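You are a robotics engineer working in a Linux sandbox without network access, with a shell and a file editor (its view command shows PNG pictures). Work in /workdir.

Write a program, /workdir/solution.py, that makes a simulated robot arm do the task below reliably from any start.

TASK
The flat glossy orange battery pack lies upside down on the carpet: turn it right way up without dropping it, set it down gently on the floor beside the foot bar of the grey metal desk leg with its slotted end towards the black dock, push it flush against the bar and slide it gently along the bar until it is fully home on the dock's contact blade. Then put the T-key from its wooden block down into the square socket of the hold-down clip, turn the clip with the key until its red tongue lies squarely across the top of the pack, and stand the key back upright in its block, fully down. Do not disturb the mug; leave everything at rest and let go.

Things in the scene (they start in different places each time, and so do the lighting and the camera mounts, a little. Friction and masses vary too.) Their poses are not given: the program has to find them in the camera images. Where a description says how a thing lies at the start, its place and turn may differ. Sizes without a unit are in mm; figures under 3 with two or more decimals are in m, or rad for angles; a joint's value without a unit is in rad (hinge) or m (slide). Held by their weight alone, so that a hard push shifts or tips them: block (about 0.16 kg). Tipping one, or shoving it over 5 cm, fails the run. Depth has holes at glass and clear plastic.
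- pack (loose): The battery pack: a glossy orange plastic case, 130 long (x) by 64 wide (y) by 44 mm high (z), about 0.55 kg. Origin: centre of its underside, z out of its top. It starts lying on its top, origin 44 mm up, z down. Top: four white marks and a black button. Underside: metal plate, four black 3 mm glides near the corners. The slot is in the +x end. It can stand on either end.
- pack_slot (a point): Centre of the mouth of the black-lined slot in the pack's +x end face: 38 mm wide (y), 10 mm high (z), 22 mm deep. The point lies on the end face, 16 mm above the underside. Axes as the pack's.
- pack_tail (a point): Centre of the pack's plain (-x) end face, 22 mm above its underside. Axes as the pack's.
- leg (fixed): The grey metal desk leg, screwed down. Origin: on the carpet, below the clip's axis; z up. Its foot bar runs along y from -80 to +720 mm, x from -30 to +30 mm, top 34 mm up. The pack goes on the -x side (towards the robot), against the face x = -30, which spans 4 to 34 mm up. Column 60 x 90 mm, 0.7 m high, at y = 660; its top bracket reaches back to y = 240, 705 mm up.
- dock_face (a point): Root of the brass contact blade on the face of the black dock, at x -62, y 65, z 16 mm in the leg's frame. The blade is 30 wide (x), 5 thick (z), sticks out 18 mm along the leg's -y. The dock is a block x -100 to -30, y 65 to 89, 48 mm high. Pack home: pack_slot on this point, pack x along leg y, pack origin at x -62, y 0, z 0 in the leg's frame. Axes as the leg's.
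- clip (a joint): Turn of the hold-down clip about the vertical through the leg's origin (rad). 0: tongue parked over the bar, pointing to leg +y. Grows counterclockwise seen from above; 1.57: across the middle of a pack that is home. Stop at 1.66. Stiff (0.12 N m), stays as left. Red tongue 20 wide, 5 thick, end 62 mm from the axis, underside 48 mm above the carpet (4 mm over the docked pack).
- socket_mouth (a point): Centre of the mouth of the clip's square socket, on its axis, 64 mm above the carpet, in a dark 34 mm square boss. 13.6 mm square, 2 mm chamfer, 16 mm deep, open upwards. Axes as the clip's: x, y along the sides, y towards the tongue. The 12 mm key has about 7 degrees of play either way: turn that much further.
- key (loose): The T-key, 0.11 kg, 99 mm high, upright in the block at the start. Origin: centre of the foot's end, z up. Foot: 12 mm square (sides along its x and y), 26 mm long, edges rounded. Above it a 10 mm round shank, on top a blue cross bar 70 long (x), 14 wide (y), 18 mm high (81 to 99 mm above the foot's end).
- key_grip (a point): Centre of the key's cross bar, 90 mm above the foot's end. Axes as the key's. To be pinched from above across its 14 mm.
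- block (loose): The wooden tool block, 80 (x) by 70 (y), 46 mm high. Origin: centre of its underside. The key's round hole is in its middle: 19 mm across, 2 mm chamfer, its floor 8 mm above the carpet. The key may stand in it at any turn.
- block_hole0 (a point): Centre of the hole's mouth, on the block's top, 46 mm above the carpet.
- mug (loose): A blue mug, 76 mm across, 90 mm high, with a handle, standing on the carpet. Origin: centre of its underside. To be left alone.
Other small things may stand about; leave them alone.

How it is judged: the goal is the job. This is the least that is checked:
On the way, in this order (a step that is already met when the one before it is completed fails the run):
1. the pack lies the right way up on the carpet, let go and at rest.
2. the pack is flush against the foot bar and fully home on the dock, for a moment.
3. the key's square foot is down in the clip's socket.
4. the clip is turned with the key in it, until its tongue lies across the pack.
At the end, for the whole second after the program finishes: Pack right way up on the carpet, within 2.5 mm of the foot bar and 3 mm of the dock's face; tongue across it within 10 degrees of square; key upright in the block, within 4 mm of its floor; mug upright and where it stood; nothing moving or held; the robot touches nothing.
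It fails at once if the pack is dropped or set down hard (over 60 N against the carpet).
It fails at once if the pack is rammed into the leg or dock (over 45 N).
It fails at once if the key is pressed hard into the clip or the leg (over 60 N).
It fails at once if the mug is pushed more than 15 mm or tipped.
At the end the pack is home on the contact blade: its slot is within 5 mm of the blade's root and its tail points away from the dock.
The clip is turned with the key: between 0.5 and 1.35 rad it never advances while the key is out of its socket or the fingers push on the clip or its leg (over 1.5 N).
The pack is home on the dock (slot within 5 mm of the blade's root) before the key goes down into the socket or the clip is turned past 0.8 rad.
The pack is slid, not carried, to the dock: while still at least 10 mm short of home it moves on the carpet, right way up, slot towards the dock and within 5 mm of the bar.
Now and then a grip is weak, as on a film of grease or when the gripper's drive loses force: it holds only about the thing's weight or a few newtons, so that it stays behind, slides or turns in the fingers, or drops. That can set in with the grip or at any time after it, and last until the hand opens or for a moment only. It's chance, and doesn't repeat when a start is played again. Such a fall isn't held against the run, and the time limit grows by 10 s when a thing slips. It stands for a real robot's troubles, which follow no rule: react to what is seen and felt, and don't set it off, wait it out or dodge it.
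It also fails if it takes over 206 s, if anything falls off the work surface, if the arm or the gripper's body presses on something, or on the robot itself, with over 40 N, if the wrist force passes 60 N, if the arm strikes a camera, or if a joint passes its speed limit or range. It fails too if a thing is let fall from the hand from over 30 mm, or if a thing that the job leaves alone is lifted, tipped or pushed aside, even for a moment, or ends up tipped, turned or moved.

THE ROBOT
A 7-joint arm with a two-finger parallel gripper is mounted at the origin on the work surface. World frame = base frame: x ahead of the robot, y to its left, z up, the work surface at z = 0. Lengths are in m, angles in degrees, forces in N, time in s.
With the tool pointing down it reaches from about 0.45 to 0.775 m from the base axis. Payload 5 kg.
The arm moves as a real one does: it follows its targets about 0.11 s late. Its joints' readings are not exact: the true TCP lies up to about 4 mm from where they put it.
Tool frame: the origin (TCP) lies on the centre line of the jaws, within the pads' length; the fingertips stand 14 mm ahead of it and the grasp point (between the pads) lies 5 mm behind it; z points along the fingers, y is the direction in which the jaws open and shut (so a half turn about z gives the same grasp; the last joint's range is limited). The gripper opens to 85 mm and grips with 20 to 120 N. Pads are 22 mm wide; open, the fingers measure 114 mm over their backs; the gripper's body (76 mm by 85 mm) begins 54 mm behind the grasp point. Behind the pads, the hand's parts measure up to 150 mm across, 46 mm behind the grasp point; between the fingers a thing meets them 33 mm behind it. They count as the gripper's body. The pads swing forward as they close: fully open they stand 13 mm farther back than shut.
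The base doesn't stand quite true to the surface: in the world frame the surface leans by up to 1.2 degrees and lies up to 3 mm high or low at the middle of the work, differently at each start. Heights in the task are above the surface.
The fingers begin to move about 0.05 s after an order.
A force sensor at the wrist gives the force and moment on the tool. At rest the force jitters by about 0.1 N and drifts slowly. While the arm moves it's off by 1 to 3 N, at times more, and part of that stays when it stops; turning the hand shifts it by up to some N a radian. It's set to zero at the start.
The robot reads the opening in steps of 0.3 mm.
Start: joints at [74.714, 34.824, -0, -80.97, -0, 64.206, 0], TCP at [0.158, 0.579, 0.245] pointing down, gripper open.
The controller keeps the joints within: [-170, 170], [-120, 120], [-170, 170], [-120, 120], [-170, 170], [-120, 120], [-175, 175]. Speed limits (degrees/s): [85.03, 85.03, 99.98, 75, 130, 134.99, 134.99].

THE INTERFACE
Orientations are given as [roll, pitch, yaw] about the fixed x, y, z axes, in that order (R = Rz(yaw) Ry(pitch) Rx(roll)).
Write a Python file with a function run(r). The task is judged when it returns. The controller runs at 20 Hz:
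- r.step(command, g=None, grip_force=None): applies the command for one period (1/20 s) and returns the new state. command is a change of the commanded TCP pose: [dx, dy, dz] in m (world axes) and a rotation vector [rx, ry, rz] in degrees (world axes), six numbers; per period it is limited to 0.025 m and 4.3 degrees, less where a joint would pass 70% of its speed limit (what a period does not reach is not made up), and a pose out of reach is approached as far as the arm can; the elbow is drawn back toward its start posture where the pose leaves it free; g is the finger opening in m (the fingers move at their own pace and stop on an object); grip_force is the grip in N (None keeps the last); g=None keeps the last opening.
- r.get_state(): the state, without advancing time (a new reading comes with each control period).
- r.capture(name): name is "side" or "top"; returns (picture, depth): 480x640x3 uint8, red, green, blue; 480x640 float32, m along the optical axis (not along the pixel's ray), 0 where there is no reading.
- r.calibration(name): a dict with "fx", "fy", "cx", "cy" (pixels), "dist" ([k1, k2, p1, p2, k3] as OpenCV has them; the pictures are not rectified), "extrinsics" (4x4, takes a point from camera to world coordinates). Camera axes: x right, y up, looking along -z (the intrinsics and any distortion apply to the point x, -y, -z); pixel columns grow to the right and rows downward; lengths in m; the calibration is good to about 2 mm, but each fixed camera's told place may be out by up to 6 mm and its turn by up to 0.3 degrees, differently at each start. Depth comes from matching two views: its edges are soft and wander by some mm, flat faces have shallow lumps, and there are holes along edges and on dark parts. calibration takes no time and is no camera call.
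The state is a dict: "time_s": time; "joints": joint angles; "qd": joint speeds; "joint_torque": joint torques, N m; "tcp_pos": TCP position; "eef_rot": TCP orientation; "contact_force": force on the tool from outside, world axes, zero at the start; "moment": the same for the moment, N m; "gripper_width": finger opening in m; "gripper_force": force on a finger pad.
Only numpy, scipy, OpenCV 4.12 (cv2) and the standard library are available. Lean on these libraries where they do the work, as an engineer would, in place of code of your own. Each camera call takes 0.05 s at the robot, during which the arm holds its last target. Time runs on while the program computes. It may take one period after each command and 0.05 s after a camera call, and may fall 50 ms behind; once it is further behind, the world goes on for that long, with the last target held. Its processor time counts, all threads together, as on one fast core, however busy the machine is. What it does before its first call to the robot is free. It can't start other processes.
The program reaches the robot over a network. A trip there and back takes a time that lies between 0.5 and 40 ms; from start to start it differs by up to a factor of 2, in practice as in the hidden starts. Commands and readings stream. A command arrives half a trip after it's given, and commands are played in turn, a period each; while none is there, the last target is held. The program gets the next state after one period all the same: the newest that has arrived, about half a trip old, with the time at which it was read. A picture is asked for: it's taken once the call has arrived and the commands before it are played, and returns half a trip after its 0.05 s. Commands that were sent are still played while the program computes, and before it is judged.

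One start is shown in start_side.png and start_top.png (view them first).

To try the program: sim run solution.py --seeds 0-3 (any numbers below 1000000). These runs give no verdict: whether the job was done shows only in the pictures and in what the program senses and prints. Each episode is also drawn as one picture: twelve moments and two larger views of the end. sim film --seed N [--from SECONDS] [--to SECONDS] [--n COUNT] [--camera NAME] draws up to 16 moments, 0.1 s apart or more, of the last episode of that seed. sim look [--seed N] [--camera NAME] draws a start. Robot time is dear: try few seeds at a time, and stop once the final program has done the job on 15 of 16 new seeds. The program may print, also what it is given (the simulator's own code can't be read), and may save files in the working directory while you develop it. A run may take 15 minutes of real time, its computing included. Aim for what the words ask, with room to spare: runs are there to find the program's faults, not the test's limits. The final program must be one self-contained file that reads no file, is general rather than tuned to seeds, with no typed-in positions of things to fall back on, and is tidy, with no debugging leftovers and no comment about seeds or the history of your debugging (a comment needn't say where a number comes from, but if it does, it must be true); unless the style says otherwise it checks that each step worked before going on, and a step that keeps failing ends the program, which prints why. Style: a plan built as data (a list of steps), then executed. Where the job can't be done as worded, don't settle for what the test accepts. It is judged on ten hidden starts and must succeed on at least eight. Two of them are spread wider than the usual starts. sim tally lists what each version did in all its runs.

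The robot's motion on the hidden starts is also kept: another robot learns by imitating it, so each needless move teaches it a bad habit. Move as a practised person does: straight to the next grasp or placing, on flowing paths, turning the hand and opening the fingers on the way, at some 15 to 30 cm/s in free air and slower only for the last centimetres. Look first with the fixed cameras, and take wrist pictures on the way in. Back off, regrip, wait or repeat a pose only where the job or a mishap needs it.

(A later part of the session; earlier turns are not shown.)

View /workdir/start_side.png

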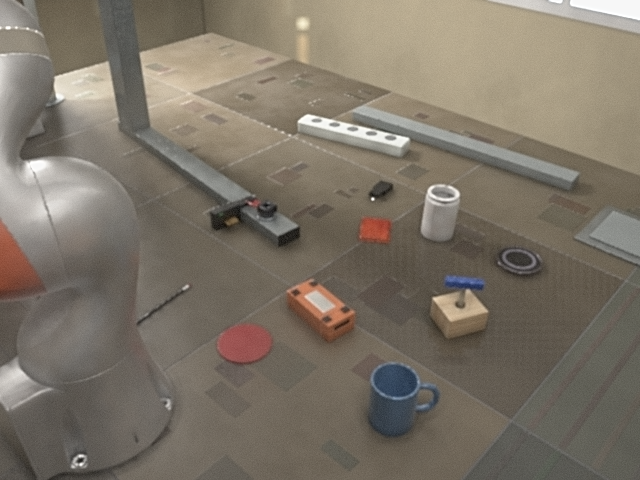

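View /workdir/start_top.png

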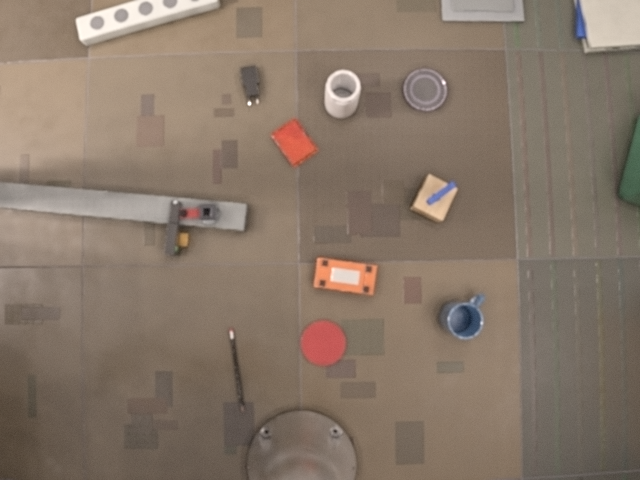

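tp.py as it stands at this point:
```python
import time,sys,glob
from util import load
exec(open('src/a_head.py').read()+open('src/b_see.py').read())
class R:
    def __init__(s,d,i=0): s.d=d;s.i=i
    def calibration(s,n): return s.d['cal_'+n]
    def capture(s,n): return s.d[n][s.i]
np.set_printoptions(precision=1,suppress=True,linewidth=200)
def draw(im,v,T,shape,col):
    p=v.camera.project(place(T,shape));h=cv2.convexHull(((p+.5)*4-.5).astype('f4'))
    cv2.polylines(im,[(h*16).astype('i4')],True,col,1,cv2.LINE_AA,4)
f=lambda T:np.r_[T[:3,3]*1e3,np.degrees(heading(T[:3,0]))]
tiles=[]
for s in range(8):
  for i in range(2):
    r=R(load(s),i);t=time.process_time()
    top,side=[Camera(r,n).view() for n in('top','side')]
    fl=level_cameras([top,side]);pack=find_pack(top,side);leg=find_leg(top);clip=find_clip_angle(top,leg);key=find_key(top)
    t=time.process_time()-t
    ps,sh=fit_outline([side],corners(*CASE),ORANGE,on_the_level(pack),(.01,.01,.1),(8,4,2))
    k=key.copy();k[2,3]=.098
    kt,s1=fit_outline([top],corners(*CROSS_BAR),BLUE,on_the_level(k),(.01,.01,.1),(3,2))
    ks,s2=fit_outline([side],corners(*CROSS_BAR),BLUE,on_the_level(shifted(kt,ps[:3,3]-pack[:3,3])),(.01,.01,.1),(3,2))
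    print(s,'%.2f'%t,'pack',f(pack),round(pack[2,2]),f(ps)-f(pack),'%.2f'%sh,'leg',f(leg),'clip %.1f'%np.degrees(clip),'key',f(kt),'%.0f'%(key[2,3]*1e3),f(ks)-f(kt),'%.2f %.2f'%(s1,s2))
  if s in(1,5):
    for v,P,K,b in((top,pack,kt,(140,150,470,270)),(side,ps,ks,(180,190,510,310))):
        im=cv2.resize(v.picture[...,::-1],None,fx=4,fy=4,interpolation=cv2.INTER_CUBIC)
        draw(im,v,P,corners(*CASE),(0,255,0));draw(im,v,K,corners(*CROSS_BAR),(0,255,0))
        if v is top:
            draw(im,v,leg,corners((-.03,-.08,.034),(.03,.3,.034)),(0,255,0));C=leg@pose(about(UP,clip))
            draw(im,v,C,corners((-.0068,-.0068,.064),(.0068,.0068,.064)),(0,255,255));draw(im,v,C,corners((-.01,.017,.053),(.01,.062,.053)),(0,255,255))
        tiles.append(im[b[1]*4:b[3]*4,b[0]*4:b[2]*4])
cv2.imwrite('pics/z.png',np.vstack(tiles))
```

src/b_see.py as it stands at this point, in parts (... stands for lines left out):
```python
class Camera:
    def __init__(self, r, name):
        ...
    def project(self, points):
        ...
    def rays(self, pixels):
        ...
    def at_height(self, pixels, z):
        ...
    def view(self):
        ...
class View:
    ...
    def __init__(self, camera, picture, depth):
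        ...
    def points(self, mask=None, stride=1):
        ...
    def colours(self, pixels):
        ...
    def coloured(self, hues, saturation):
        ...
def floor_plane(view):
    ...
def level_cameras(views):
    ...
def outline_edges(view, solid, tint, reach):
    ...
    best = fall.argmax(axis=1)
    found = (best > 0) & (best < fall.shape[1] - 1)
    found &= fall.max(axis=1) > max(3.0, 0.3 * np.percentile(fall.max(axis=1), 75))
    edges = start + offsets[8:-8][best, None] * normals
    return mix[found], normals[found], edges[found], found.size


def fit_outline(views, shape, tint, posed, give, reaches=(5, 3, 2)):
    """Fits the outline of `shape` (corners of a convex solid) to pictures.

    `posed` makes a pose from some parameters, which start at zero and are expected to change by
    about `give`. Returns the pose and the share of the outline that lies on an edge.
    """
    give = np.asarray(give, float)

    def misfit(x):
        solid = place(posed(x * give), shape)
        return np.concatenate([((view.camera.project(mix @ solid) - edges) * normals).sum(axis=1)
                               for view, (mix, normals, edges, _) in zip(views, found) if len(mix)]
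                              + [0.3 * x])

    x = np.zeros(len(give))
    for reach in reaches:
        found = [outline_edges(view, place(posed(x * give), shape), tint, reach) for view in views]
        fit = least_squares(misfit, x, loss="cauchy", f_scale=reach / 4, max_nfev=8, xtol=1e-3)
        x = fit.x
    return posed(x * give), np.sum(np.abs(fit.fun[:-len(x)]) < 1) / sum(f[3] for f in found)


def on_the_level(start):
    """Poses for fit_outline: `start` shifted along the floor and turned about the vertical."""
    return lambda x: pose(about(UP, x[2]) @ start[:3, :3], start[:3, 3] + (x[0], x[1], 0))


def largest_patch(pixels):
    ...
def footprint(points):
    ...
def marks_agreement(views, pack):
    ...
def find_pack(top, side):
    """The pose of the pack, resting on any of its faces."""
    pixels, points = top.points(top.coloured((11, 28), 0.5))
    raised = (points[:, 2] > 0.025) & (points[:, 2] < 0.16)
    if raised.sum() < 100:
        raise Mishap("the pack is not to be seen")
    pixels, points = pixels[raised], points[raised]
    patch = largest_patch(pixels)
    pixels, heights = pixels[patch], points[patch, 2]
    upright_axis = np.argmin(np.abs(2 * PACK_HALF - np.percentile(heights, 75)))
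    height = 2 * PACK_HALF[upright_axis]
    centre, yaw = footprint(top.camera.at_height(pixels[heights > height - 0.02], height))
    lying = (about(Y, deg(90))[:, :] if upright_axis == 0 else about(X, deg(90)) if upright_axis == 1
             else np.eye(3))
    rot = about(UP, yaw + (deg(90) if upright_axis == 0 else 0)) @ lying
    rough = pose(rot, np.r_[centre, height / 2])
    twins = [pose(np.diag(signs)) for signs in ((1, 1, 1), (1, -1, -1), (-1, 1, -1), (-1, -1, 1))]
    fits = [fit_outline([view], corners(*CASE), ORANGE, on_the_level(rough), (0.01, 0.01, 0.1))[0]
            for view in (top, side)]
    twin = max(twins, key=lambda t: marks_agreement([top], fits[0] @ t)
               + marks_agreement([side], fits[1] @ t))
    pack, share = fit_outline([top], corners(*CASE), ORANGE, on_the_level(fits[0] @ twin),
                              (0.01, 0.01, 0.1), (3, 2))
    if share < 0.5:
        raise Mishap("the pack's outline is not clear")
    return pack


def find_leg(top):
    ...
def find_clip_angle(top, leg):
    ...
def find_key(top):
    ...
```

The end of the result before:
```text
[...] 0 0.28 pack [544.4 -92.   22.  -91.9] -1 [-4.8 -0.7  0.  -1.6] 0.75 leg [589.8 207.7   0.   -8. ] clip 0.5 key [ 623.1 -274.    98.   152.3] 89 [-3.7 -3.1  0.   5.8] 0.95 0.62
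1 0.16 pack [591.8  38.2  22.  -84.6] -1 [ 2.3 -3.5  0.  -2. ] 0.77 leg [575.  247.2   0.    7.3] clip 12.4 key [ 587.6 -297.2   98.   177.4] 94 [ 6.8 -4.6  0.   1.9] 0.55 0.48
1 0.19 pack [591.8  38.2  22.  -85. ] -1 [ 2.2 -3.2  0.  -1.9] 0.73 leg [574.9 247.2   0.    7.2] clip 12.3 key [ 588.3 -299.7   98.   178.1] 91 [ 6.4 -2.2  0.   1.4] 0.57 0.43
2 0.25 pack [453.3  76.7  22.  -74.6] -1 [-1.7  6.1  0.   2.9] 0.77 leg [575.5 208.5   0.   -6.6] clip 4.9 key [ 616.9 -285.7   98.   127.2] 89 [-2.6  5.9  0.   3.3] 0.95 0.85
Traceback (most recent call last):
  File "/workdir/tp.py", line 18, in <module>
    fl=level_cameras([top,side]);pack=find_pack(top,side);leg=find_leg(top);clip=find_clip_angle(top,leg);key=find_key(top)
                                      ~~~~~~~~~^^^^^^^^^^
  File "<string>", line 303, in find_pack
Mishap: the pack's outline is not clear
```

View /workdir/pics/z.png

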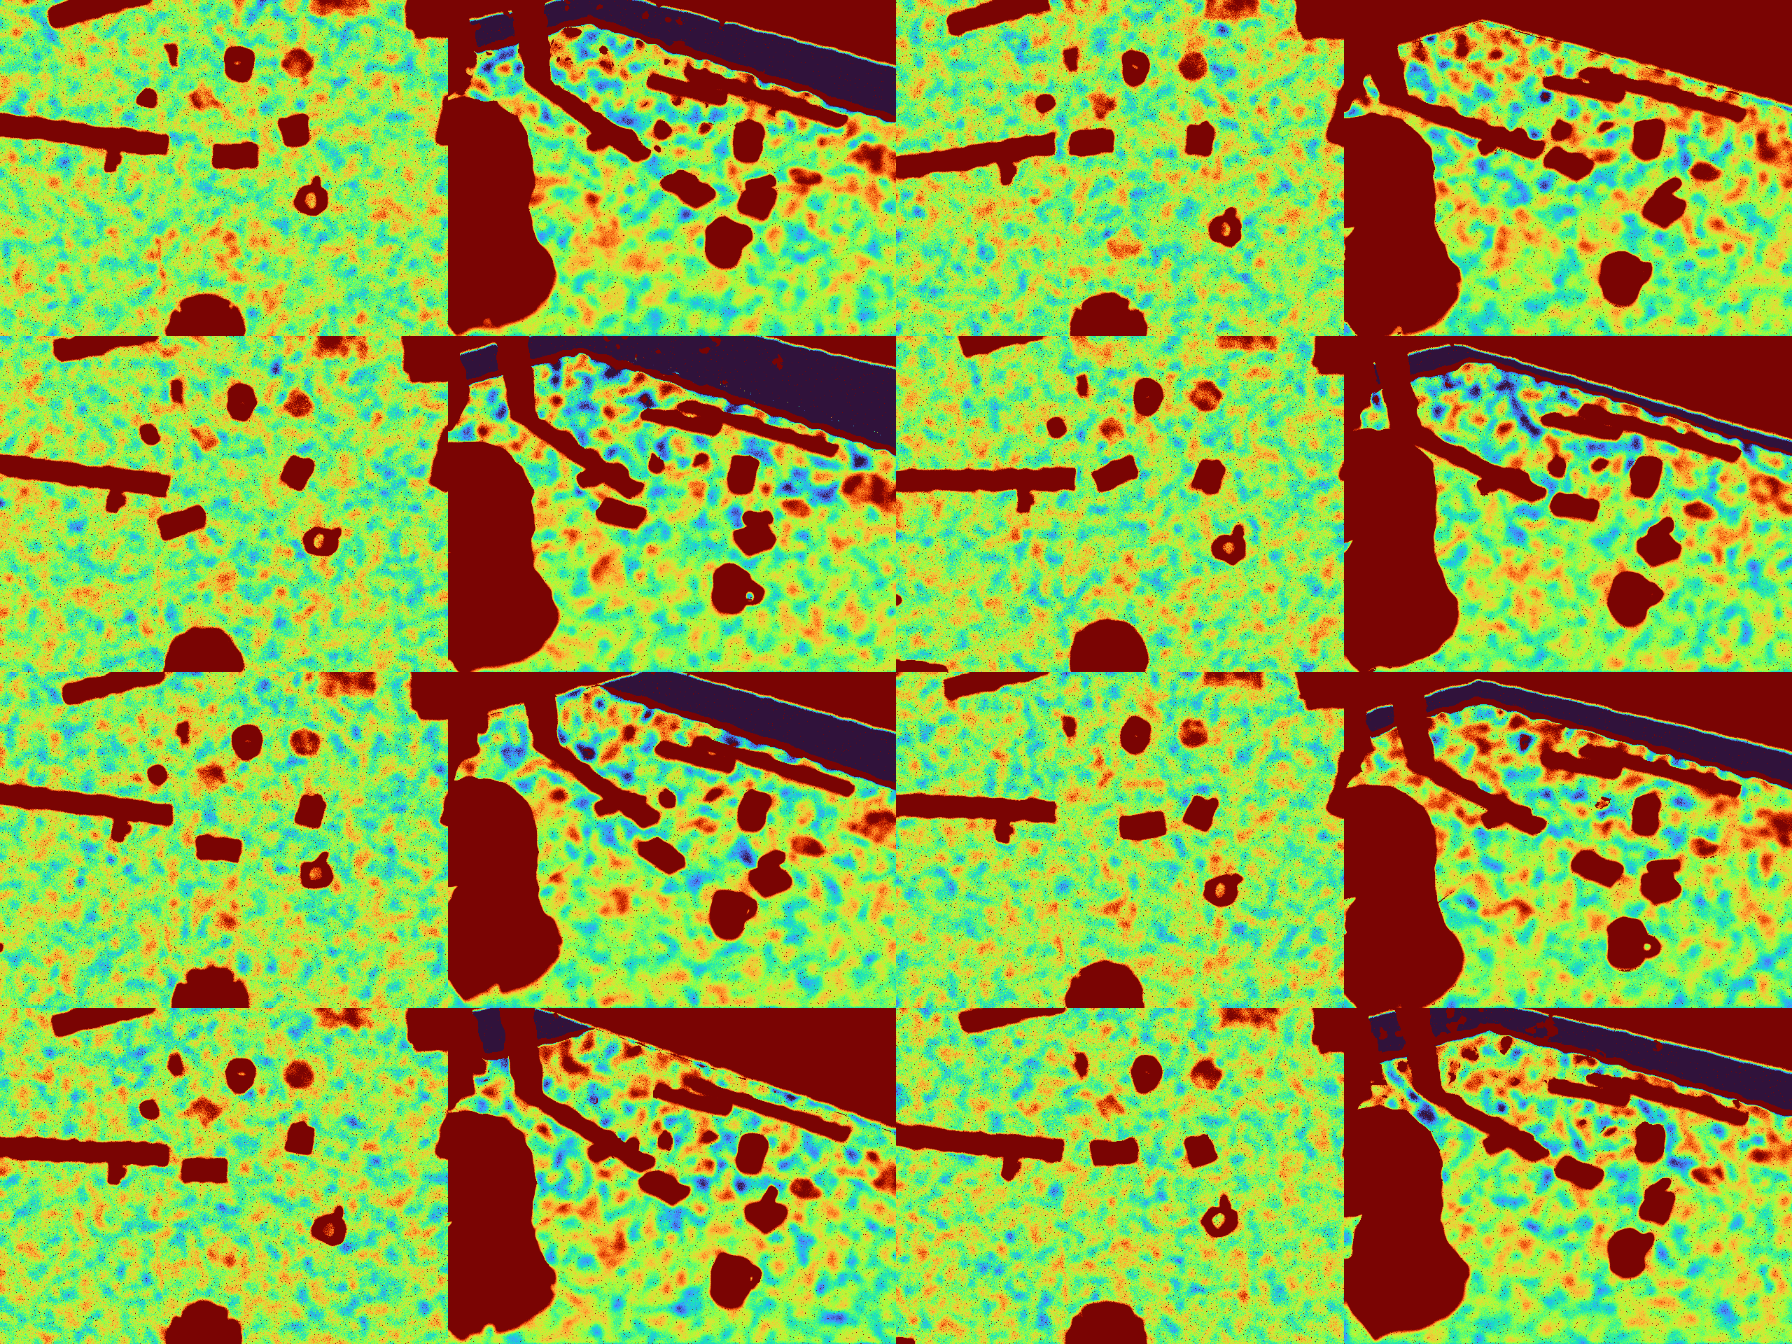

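```bash
cd /workdir; cat > tp2.py <<'E'
exec(open('tp.py').read().split('tiles=[]')[0].replace("read())","read().replace('share < 0.5','share<0'))",1) if 0 else open('tp.py').read().split('tiles=[]')[0])
exec(open('src/b_see.py').read().replace('share < 0.5','share<0'))
rows=[]
for s,i in((2,1),(1,0),(5,0)):
    r=R(load(s),i)
    top,side=[Camera(r,n).view() for n in('top','side')]
    fl=level_cameras([top,side]);pack=find_pack(top,side);key=find_key(top);key[2,3]=.098
    row=[]
    for v in(top,side):
      for T,sh,tint,w in((pack,corners(*CASE),ORANGE,45),(key,corners(*CROSS_BAR),BLUE,30)):
        T,q=fit_outline([v],sh,tint,on_the_level(T),(.01,.01,.1),(6,3,2));print(q)
        c=v.camera.project(T[:3,3])[0].astype(int);col=[]
        for im in (v.picture[...,::-1],np.repeat(np.clip(v.picture@np.array(tint)*1.5+80,0,255).astype('u1')[...,None],3,2)):
            im=cv2.resize(im,None,fx=6,fy=6,interpolation=cv2.INTER_NEAREST)
            p=v.camera.project(place(T,sh));h=cv2.convexHull(((p+.5)*6-.5).astype('f4'))
            cv2.polylines(im,[(h*16).astype('i4')],True,(0,255,0),1,cv2.LINE_AA,4)
            col.append(im[(c[1]-27)*6:(c[1]+27)*6,(c[0]-w)*6:(c[0]+w)*6])
        row.append(np.vstack(col))
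    rows.append(np.hstack(row))
cv2.imwrite('pics/z.png',np.vstack(rows))
E
python3 tp2.py
```

View /workdir/pics/z.png

```text
0.4727272727272727
0.9523809523809523
0.7610619469026548
0.8703703703703703
0.7289719626168224
0.5454545454545454
0.7735849056603774
0.45454545454545453
0.6574074074074074
0.9534883720930233
0.8181818181818182
0.7037037037037037
```

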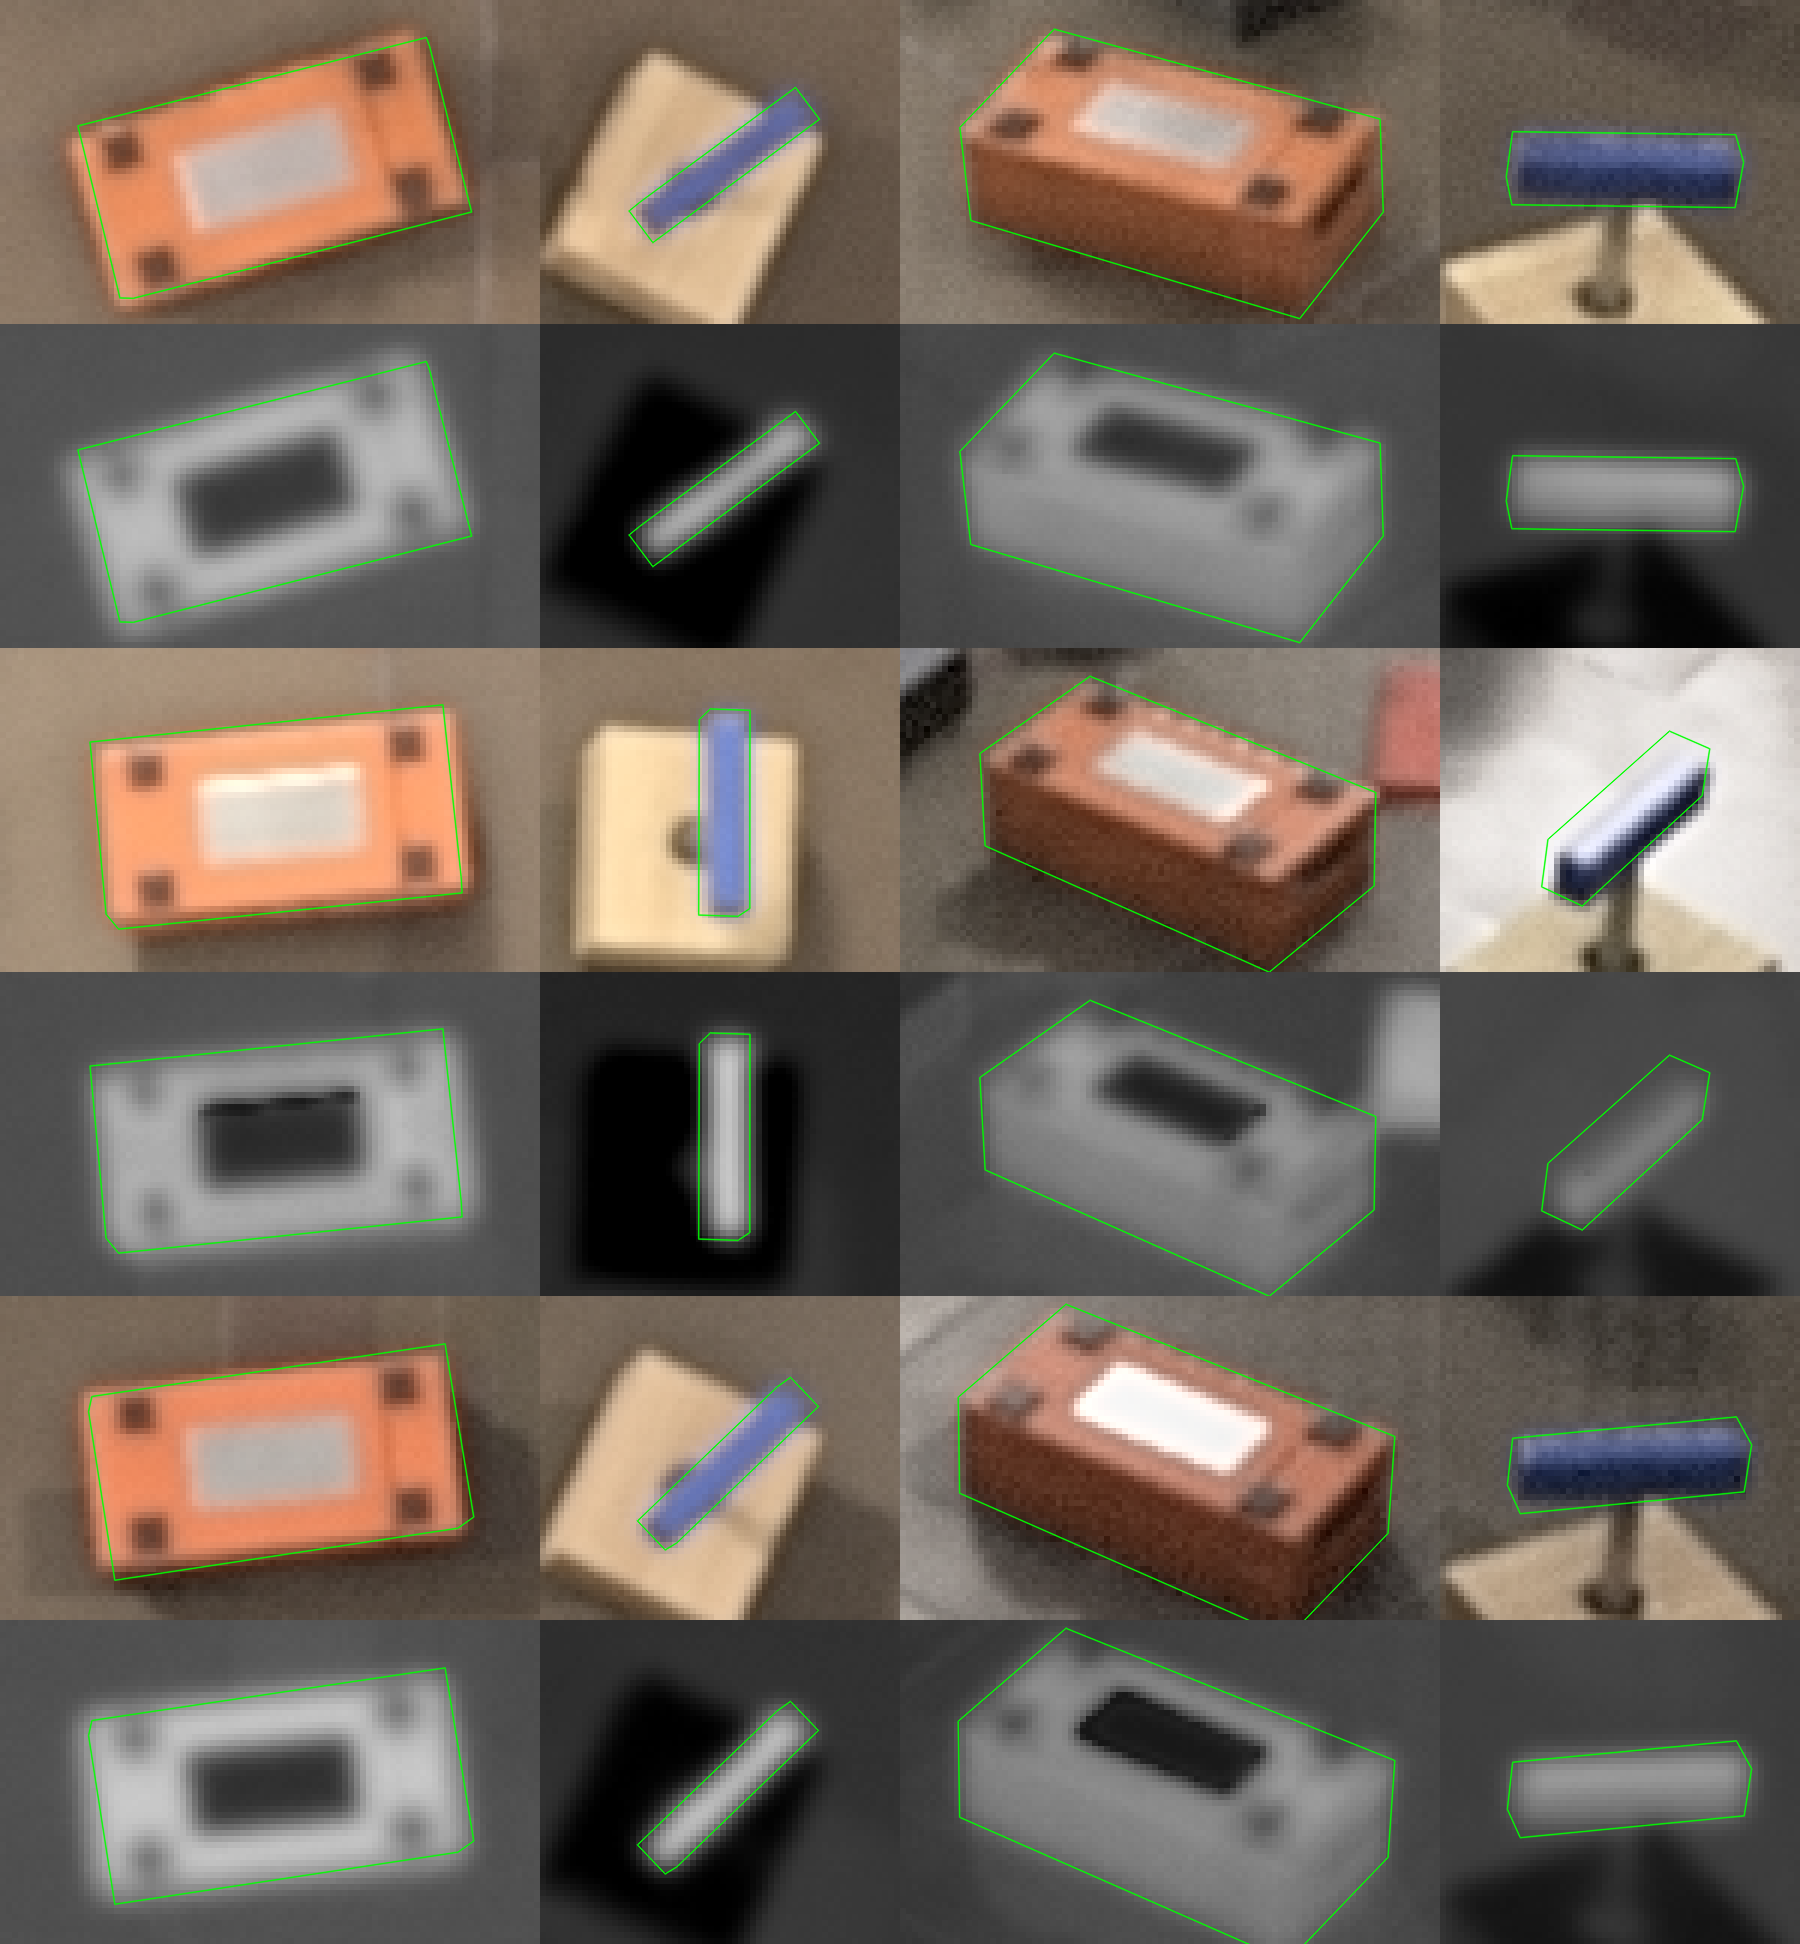

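```bash
cd /workdir; python3 - <<'E'
s=open('src/b_see.py').read()
a=s.index('def fit_outline');b=s.index('def on_the_level')
s=s[:a]+'''def fit_outline(view, shape, tint, posed, give, reaches=(5, 3, 2)):
    """Fits the outline of `shape` (corners of a convex solid) to a picture.

    `posed` makes a pose from some parameters, which start at zero and are expected to change by
    about `give`; how far the colour bleeds over the outline is fitted along with them. Returns the
    pose and the share of the outline that lies on an edge.
    """
    def misfit(x):
        outline = view.camera.project(mix @ place(posed(x[1:] * give), shape))
        return np.r_[((outline - edges) * normals).sum(axis=1) + x[0], 0.3 * x]

    x = np.zeros(len(give) + 1)
    for reach in reaches:
        solid = place(posed(x[1:] * give), shape)
        mix, normals, edges, samples = outline_edges(view, solid, tint, reach)
        if len(mix) < 8:
            return posed(0 * x[1:]), 0.0
        fit = least_squares(misfit, x, loss="cauchy", f_scale=reach / 3, max_nfev=8, xtol=1e-3)
        x = fit.x
    return posed(x[1:] * give), np.sum(np.abs(fit.fun[:-len(x)]) < 1) / samples


'''+s[b:]
s=s.replace('fit_outline([top]','fit_outline(top').replace('fit_outline([view]','fit_outline(view')
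open('src/b_see.py','w').write(s)
E
sed -i 's/fit_outline(\[\([a-z]*\)\]/fit_outline(\1/g' tp.py tp2.py; python3 tp.py
```

View /workdir/pics/z.png

```text
0 0.28 pack [541.5 -89.5  22.  -91.7] -1 [-0.9 -2.7  0.  -1.9] 0.74 leg [588.6 207.4   0.   -7.9] clip 0.5 key [ 621.3 -274.2   98.   152.6] 90 [-0.9 -1.6  0.   0.9] 1.00 1.00
0 0.21 pack [542.6 -89.   22.  -92. ] -1 [-3.8 -4.4  0.  -1.2] 0.73 leg [589.8 208.1   0.   -7.9] clip 0.4 key [ 622.3 -273.6   98.   152.5] 89 [-3.5 -3.4  0.   1. ] 1.00 1.00
1 0.21 pack [591.   41.5  22.  -85.2] -1 [ 2.7 -7.4  0.  -1.7] 0.82 leg [575.  247.4   0.    7.3] clip 12.4 key [ 588.4 -298.6   98.   177.6] 94 [ 1.9 -7.9  0.   1. ] 1.00 0.39
1 0.23 pack [590.8  41.5  22.  -85.4] -1 [ 3.3 -6.7  0.  -1.2] 0.77 leg [574.8 247.5   0.    7.2] clip 12.4 key [ 588.1 -298.5   98.   177.6] 91 [ 2.4 -8.   0.   1.2] 1.00 0.41
2 0.25 pack [453.   79.   22.  -71.5] -1 [-1.7  3.8  0.  -0.2] 0.76 leg [575.5 208.3   0.   -6.6] clip 4.8 key [ 616.4 -285.    98.   127.1] 89 [-2.1  5.5  0.  -0.1] 1.00 1.00
2 0.22 pack [453.3  78.9  22.  -71.3] -1 [-2.8  3.2  0.  -1.3] 0.75 leg [575.8 208.2   0.   -6.6] clip 4.8 key [ 616.8 -285.2   98.   127.2] 89 [-3.   5.6  0.  -0.3] 1.00 1.00
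3 0.25 pack [586.1 -12.2  22.  115.3] -1 [-4.7  0.4  0.  -0.5] 0.72 leg [561.2 199.2   0.    1.3] clip 0.4 key [ 582.9 -307.5   98.   161.3] 92 [-5.   2.3  0.   0.7] 1.00 0.98
3 0.22 pack [585.6 -12.8  22.  -64.6] -1 [-3.3  0.7  0.  -1.1] 0.73 leg [560.6 198.7   0.    1.3] clip 0.1 key [ 582.3 -307.9   98.   161.4] 91 [-4.2  3.   0.   0.3] 1.00 1.00
4 0.26 pack [484.7 -17.2  22.  -96.7] -1 [-0.4 -4.3  0.  -0.1] 0.85 leg [598.5 219.    0.   -7.1] clip 10.5 key [ 603.5 -305.2   98.   158.3] 89 [ 2.4 -1.5  0.   1.1] 1.00 1.00
4 0.26 pack [484.7 -17.6  22.  -96.6] -1 [-0.5 -3.7  0.  -0.4] 0.84 leg [598.6 218.7   0.   -7.1] clip 10.6 key [ 603.6 -305.5   98.   158.6] 89 [ 2.  -1.1  0.   0.7] 1.00 0.98
5 0.24 pack [ 539.4 -126.6   22.   -84.3] -1 [-1.   1.4  0.  -1.2] 0.89 leg [596.  234.7   0.   -3.7] clip 8.5 key [ 577.6 -306.4   98.   132.5] 87 [0.6 1.1 0.  0.7] 1.00 1.00
5 0.21 pack [ 539.6 -126.3   22.   -84.7] -1 [-1.   1.2  0.  -0.9] 0.86 leg [596.1 234.5   0.   -3.7] clip 8.6 key [ 577.7 -306.8   98.   132.4] 87 [0.4 1.6 0.  0.9] 1.00 1.00
6 0.23 pack [528.7   2.1  22.  -86.8] -1 [ 4.   6.3  0.  -1.5] 0.75 leg [580.7 210.    0.   -1.7] clip 7.7 key [ 631.7 -292.9   98.    18.1] 94 [2.3 4.4 0.  0.4] 1.00 1.00
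6 0.24 pack [528.6   2.3  22.  -86.8] -1 [ 4.1  5.8  0.  -2.2] 0.73 leg [580.7 210.2   0.   -1.7] clip 7.8 key [ 631.4 -292.7   98.    18.2] 91 [2.5 4.  0.  0.2] 1.00 1.00
7 0.28 pack [576.4  -8.5  22.  -82.4] -1 [ 3.7  6.9  0.  -0.6] 0.77 leg [581.4 238.2   0.   -4.2] clip 3.6 key [ 589.3 -279.2   98.     1.2] 90 [5.7 9.3 0.  0.1] 1.00 0.81
7 0.28 pack [577.6  -9.6  22.  -82.2] -1 [ 1.6  8.6  0.  -2.1] 0.76 leg [582.5 237.4   0.   -4.2] clip 3.5 key [ 590.5 -279.9   98.     1. ] 89 [ 3.8 10.4  0.  -0. ] 1.00 0.83
```

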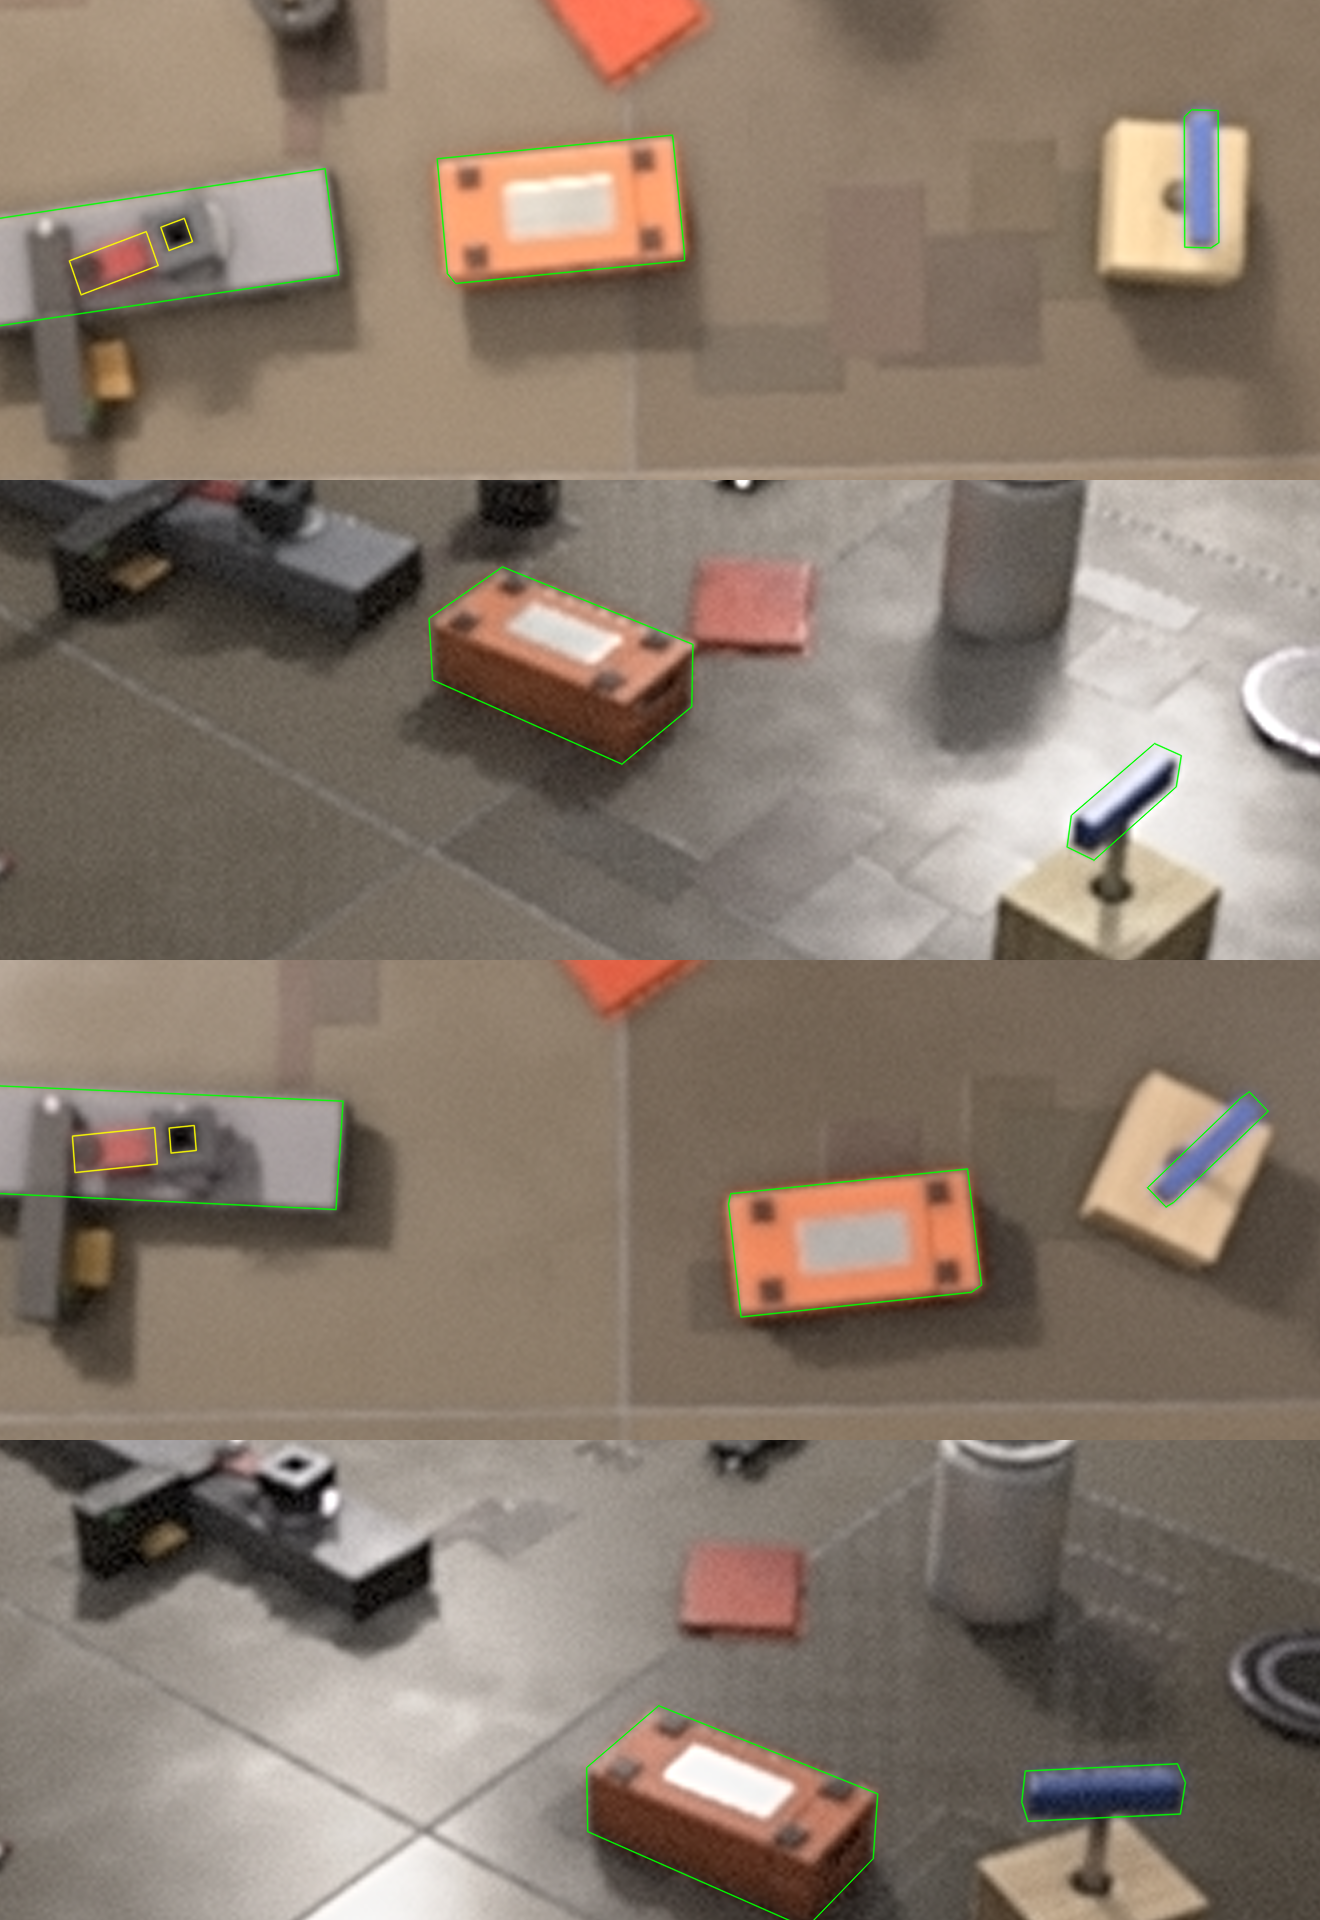

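```bash
cd /workdir; cat > tp3.py <<'E'
exec(open('tp.py').read().split('tiles=[]')[0])
A=[];B=[]
for s in range(8):
    r=R(load(s),1)
    top,side=[Camera(r,n).view() for n in('top','side')]
    fl=level_cameras([top,side]);pack=find_pack(top,side)
    ps,sh=fit_outline(side,corners(*CASE),ORANGE,on_the_level(pack),(.01,.01,.1),(8,4,2))
    x,y=np.meshgrid(np.arange(-75,75,.25)/1e3,np.arange(-40,40,.25)/1e3)
    A.append(top.colours(top.camera.project(place(pack,np.stack([x,y,x*0-.019],-1).reshape(-1,3)))).reshape(*x.shape,3))
    x,y=np.meshgrid(np.arange(-37.5,37.5,.25)/1e3,np.arange(-40,40,.25)/1e3)
    B.append(side.colours(side.camera.project(place(ps,np.stack([x*0+.065,x,y],-1).reshape(-1,3)))).reshape(*x.shape,3))
A.append(np.mean(A,0));B.append(np.mean(B,0))
t=[np.hstack([a,np.clip(b*1.6,0,255)]) for a,b in zip(A,B)];t.append(t[0]*0)
cv2.imwrite('pics/z.png',np.vstack([np.hstack(t[i:i+2]) for i in range(0,10,2)])[...,::-1].astype('u1'))
print(A[-1][130:190:4].mean((0,2))[::4].round())
E
python3 tp3.py
```

View /workdir/pics/z.png

```text
[115. 113. 111. 110. 109. 110. 114. 121. 132. 144. 155. 165. 170. 173. 173. 173. 172. 171. 171. 170. 170. 170. 170. 170. 170. 170. 170. 170. 169. 169. 169. 170. 170. 170. 170. 170. 169. 169. 169.
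 170. 173. 177. 185. 194. 202. 208. 212. 214. 213. 212. 211. 209. 209. 208. 208. 208. 208. 208. 208. 209. 209. 209. 209. 209. 209. 209. 209. 209. 208. 208. 208. 207. 207. 207. 207. 207. 206. 206.
 206. 206. 206. 206. 206. 206. 206. 206. 206. 206. 206. 206. 206. 206. 206. 206. 206. 206. 207. 207. 207. 207. 206. 204. 201. 197. 192. 186. 180. 176. 173. 171. 170. 168. 167. 164. 161. 158. 157.
 159. 161. 164. 167. 168. 168. 168. 168. 168. 168. 168. 168. 168. 168. 169. 169. 170. 170. 170. 168. 164. 155. 143. 128. 112.  99.  90.  85.  83.  84.  86.  88.  89.]
```

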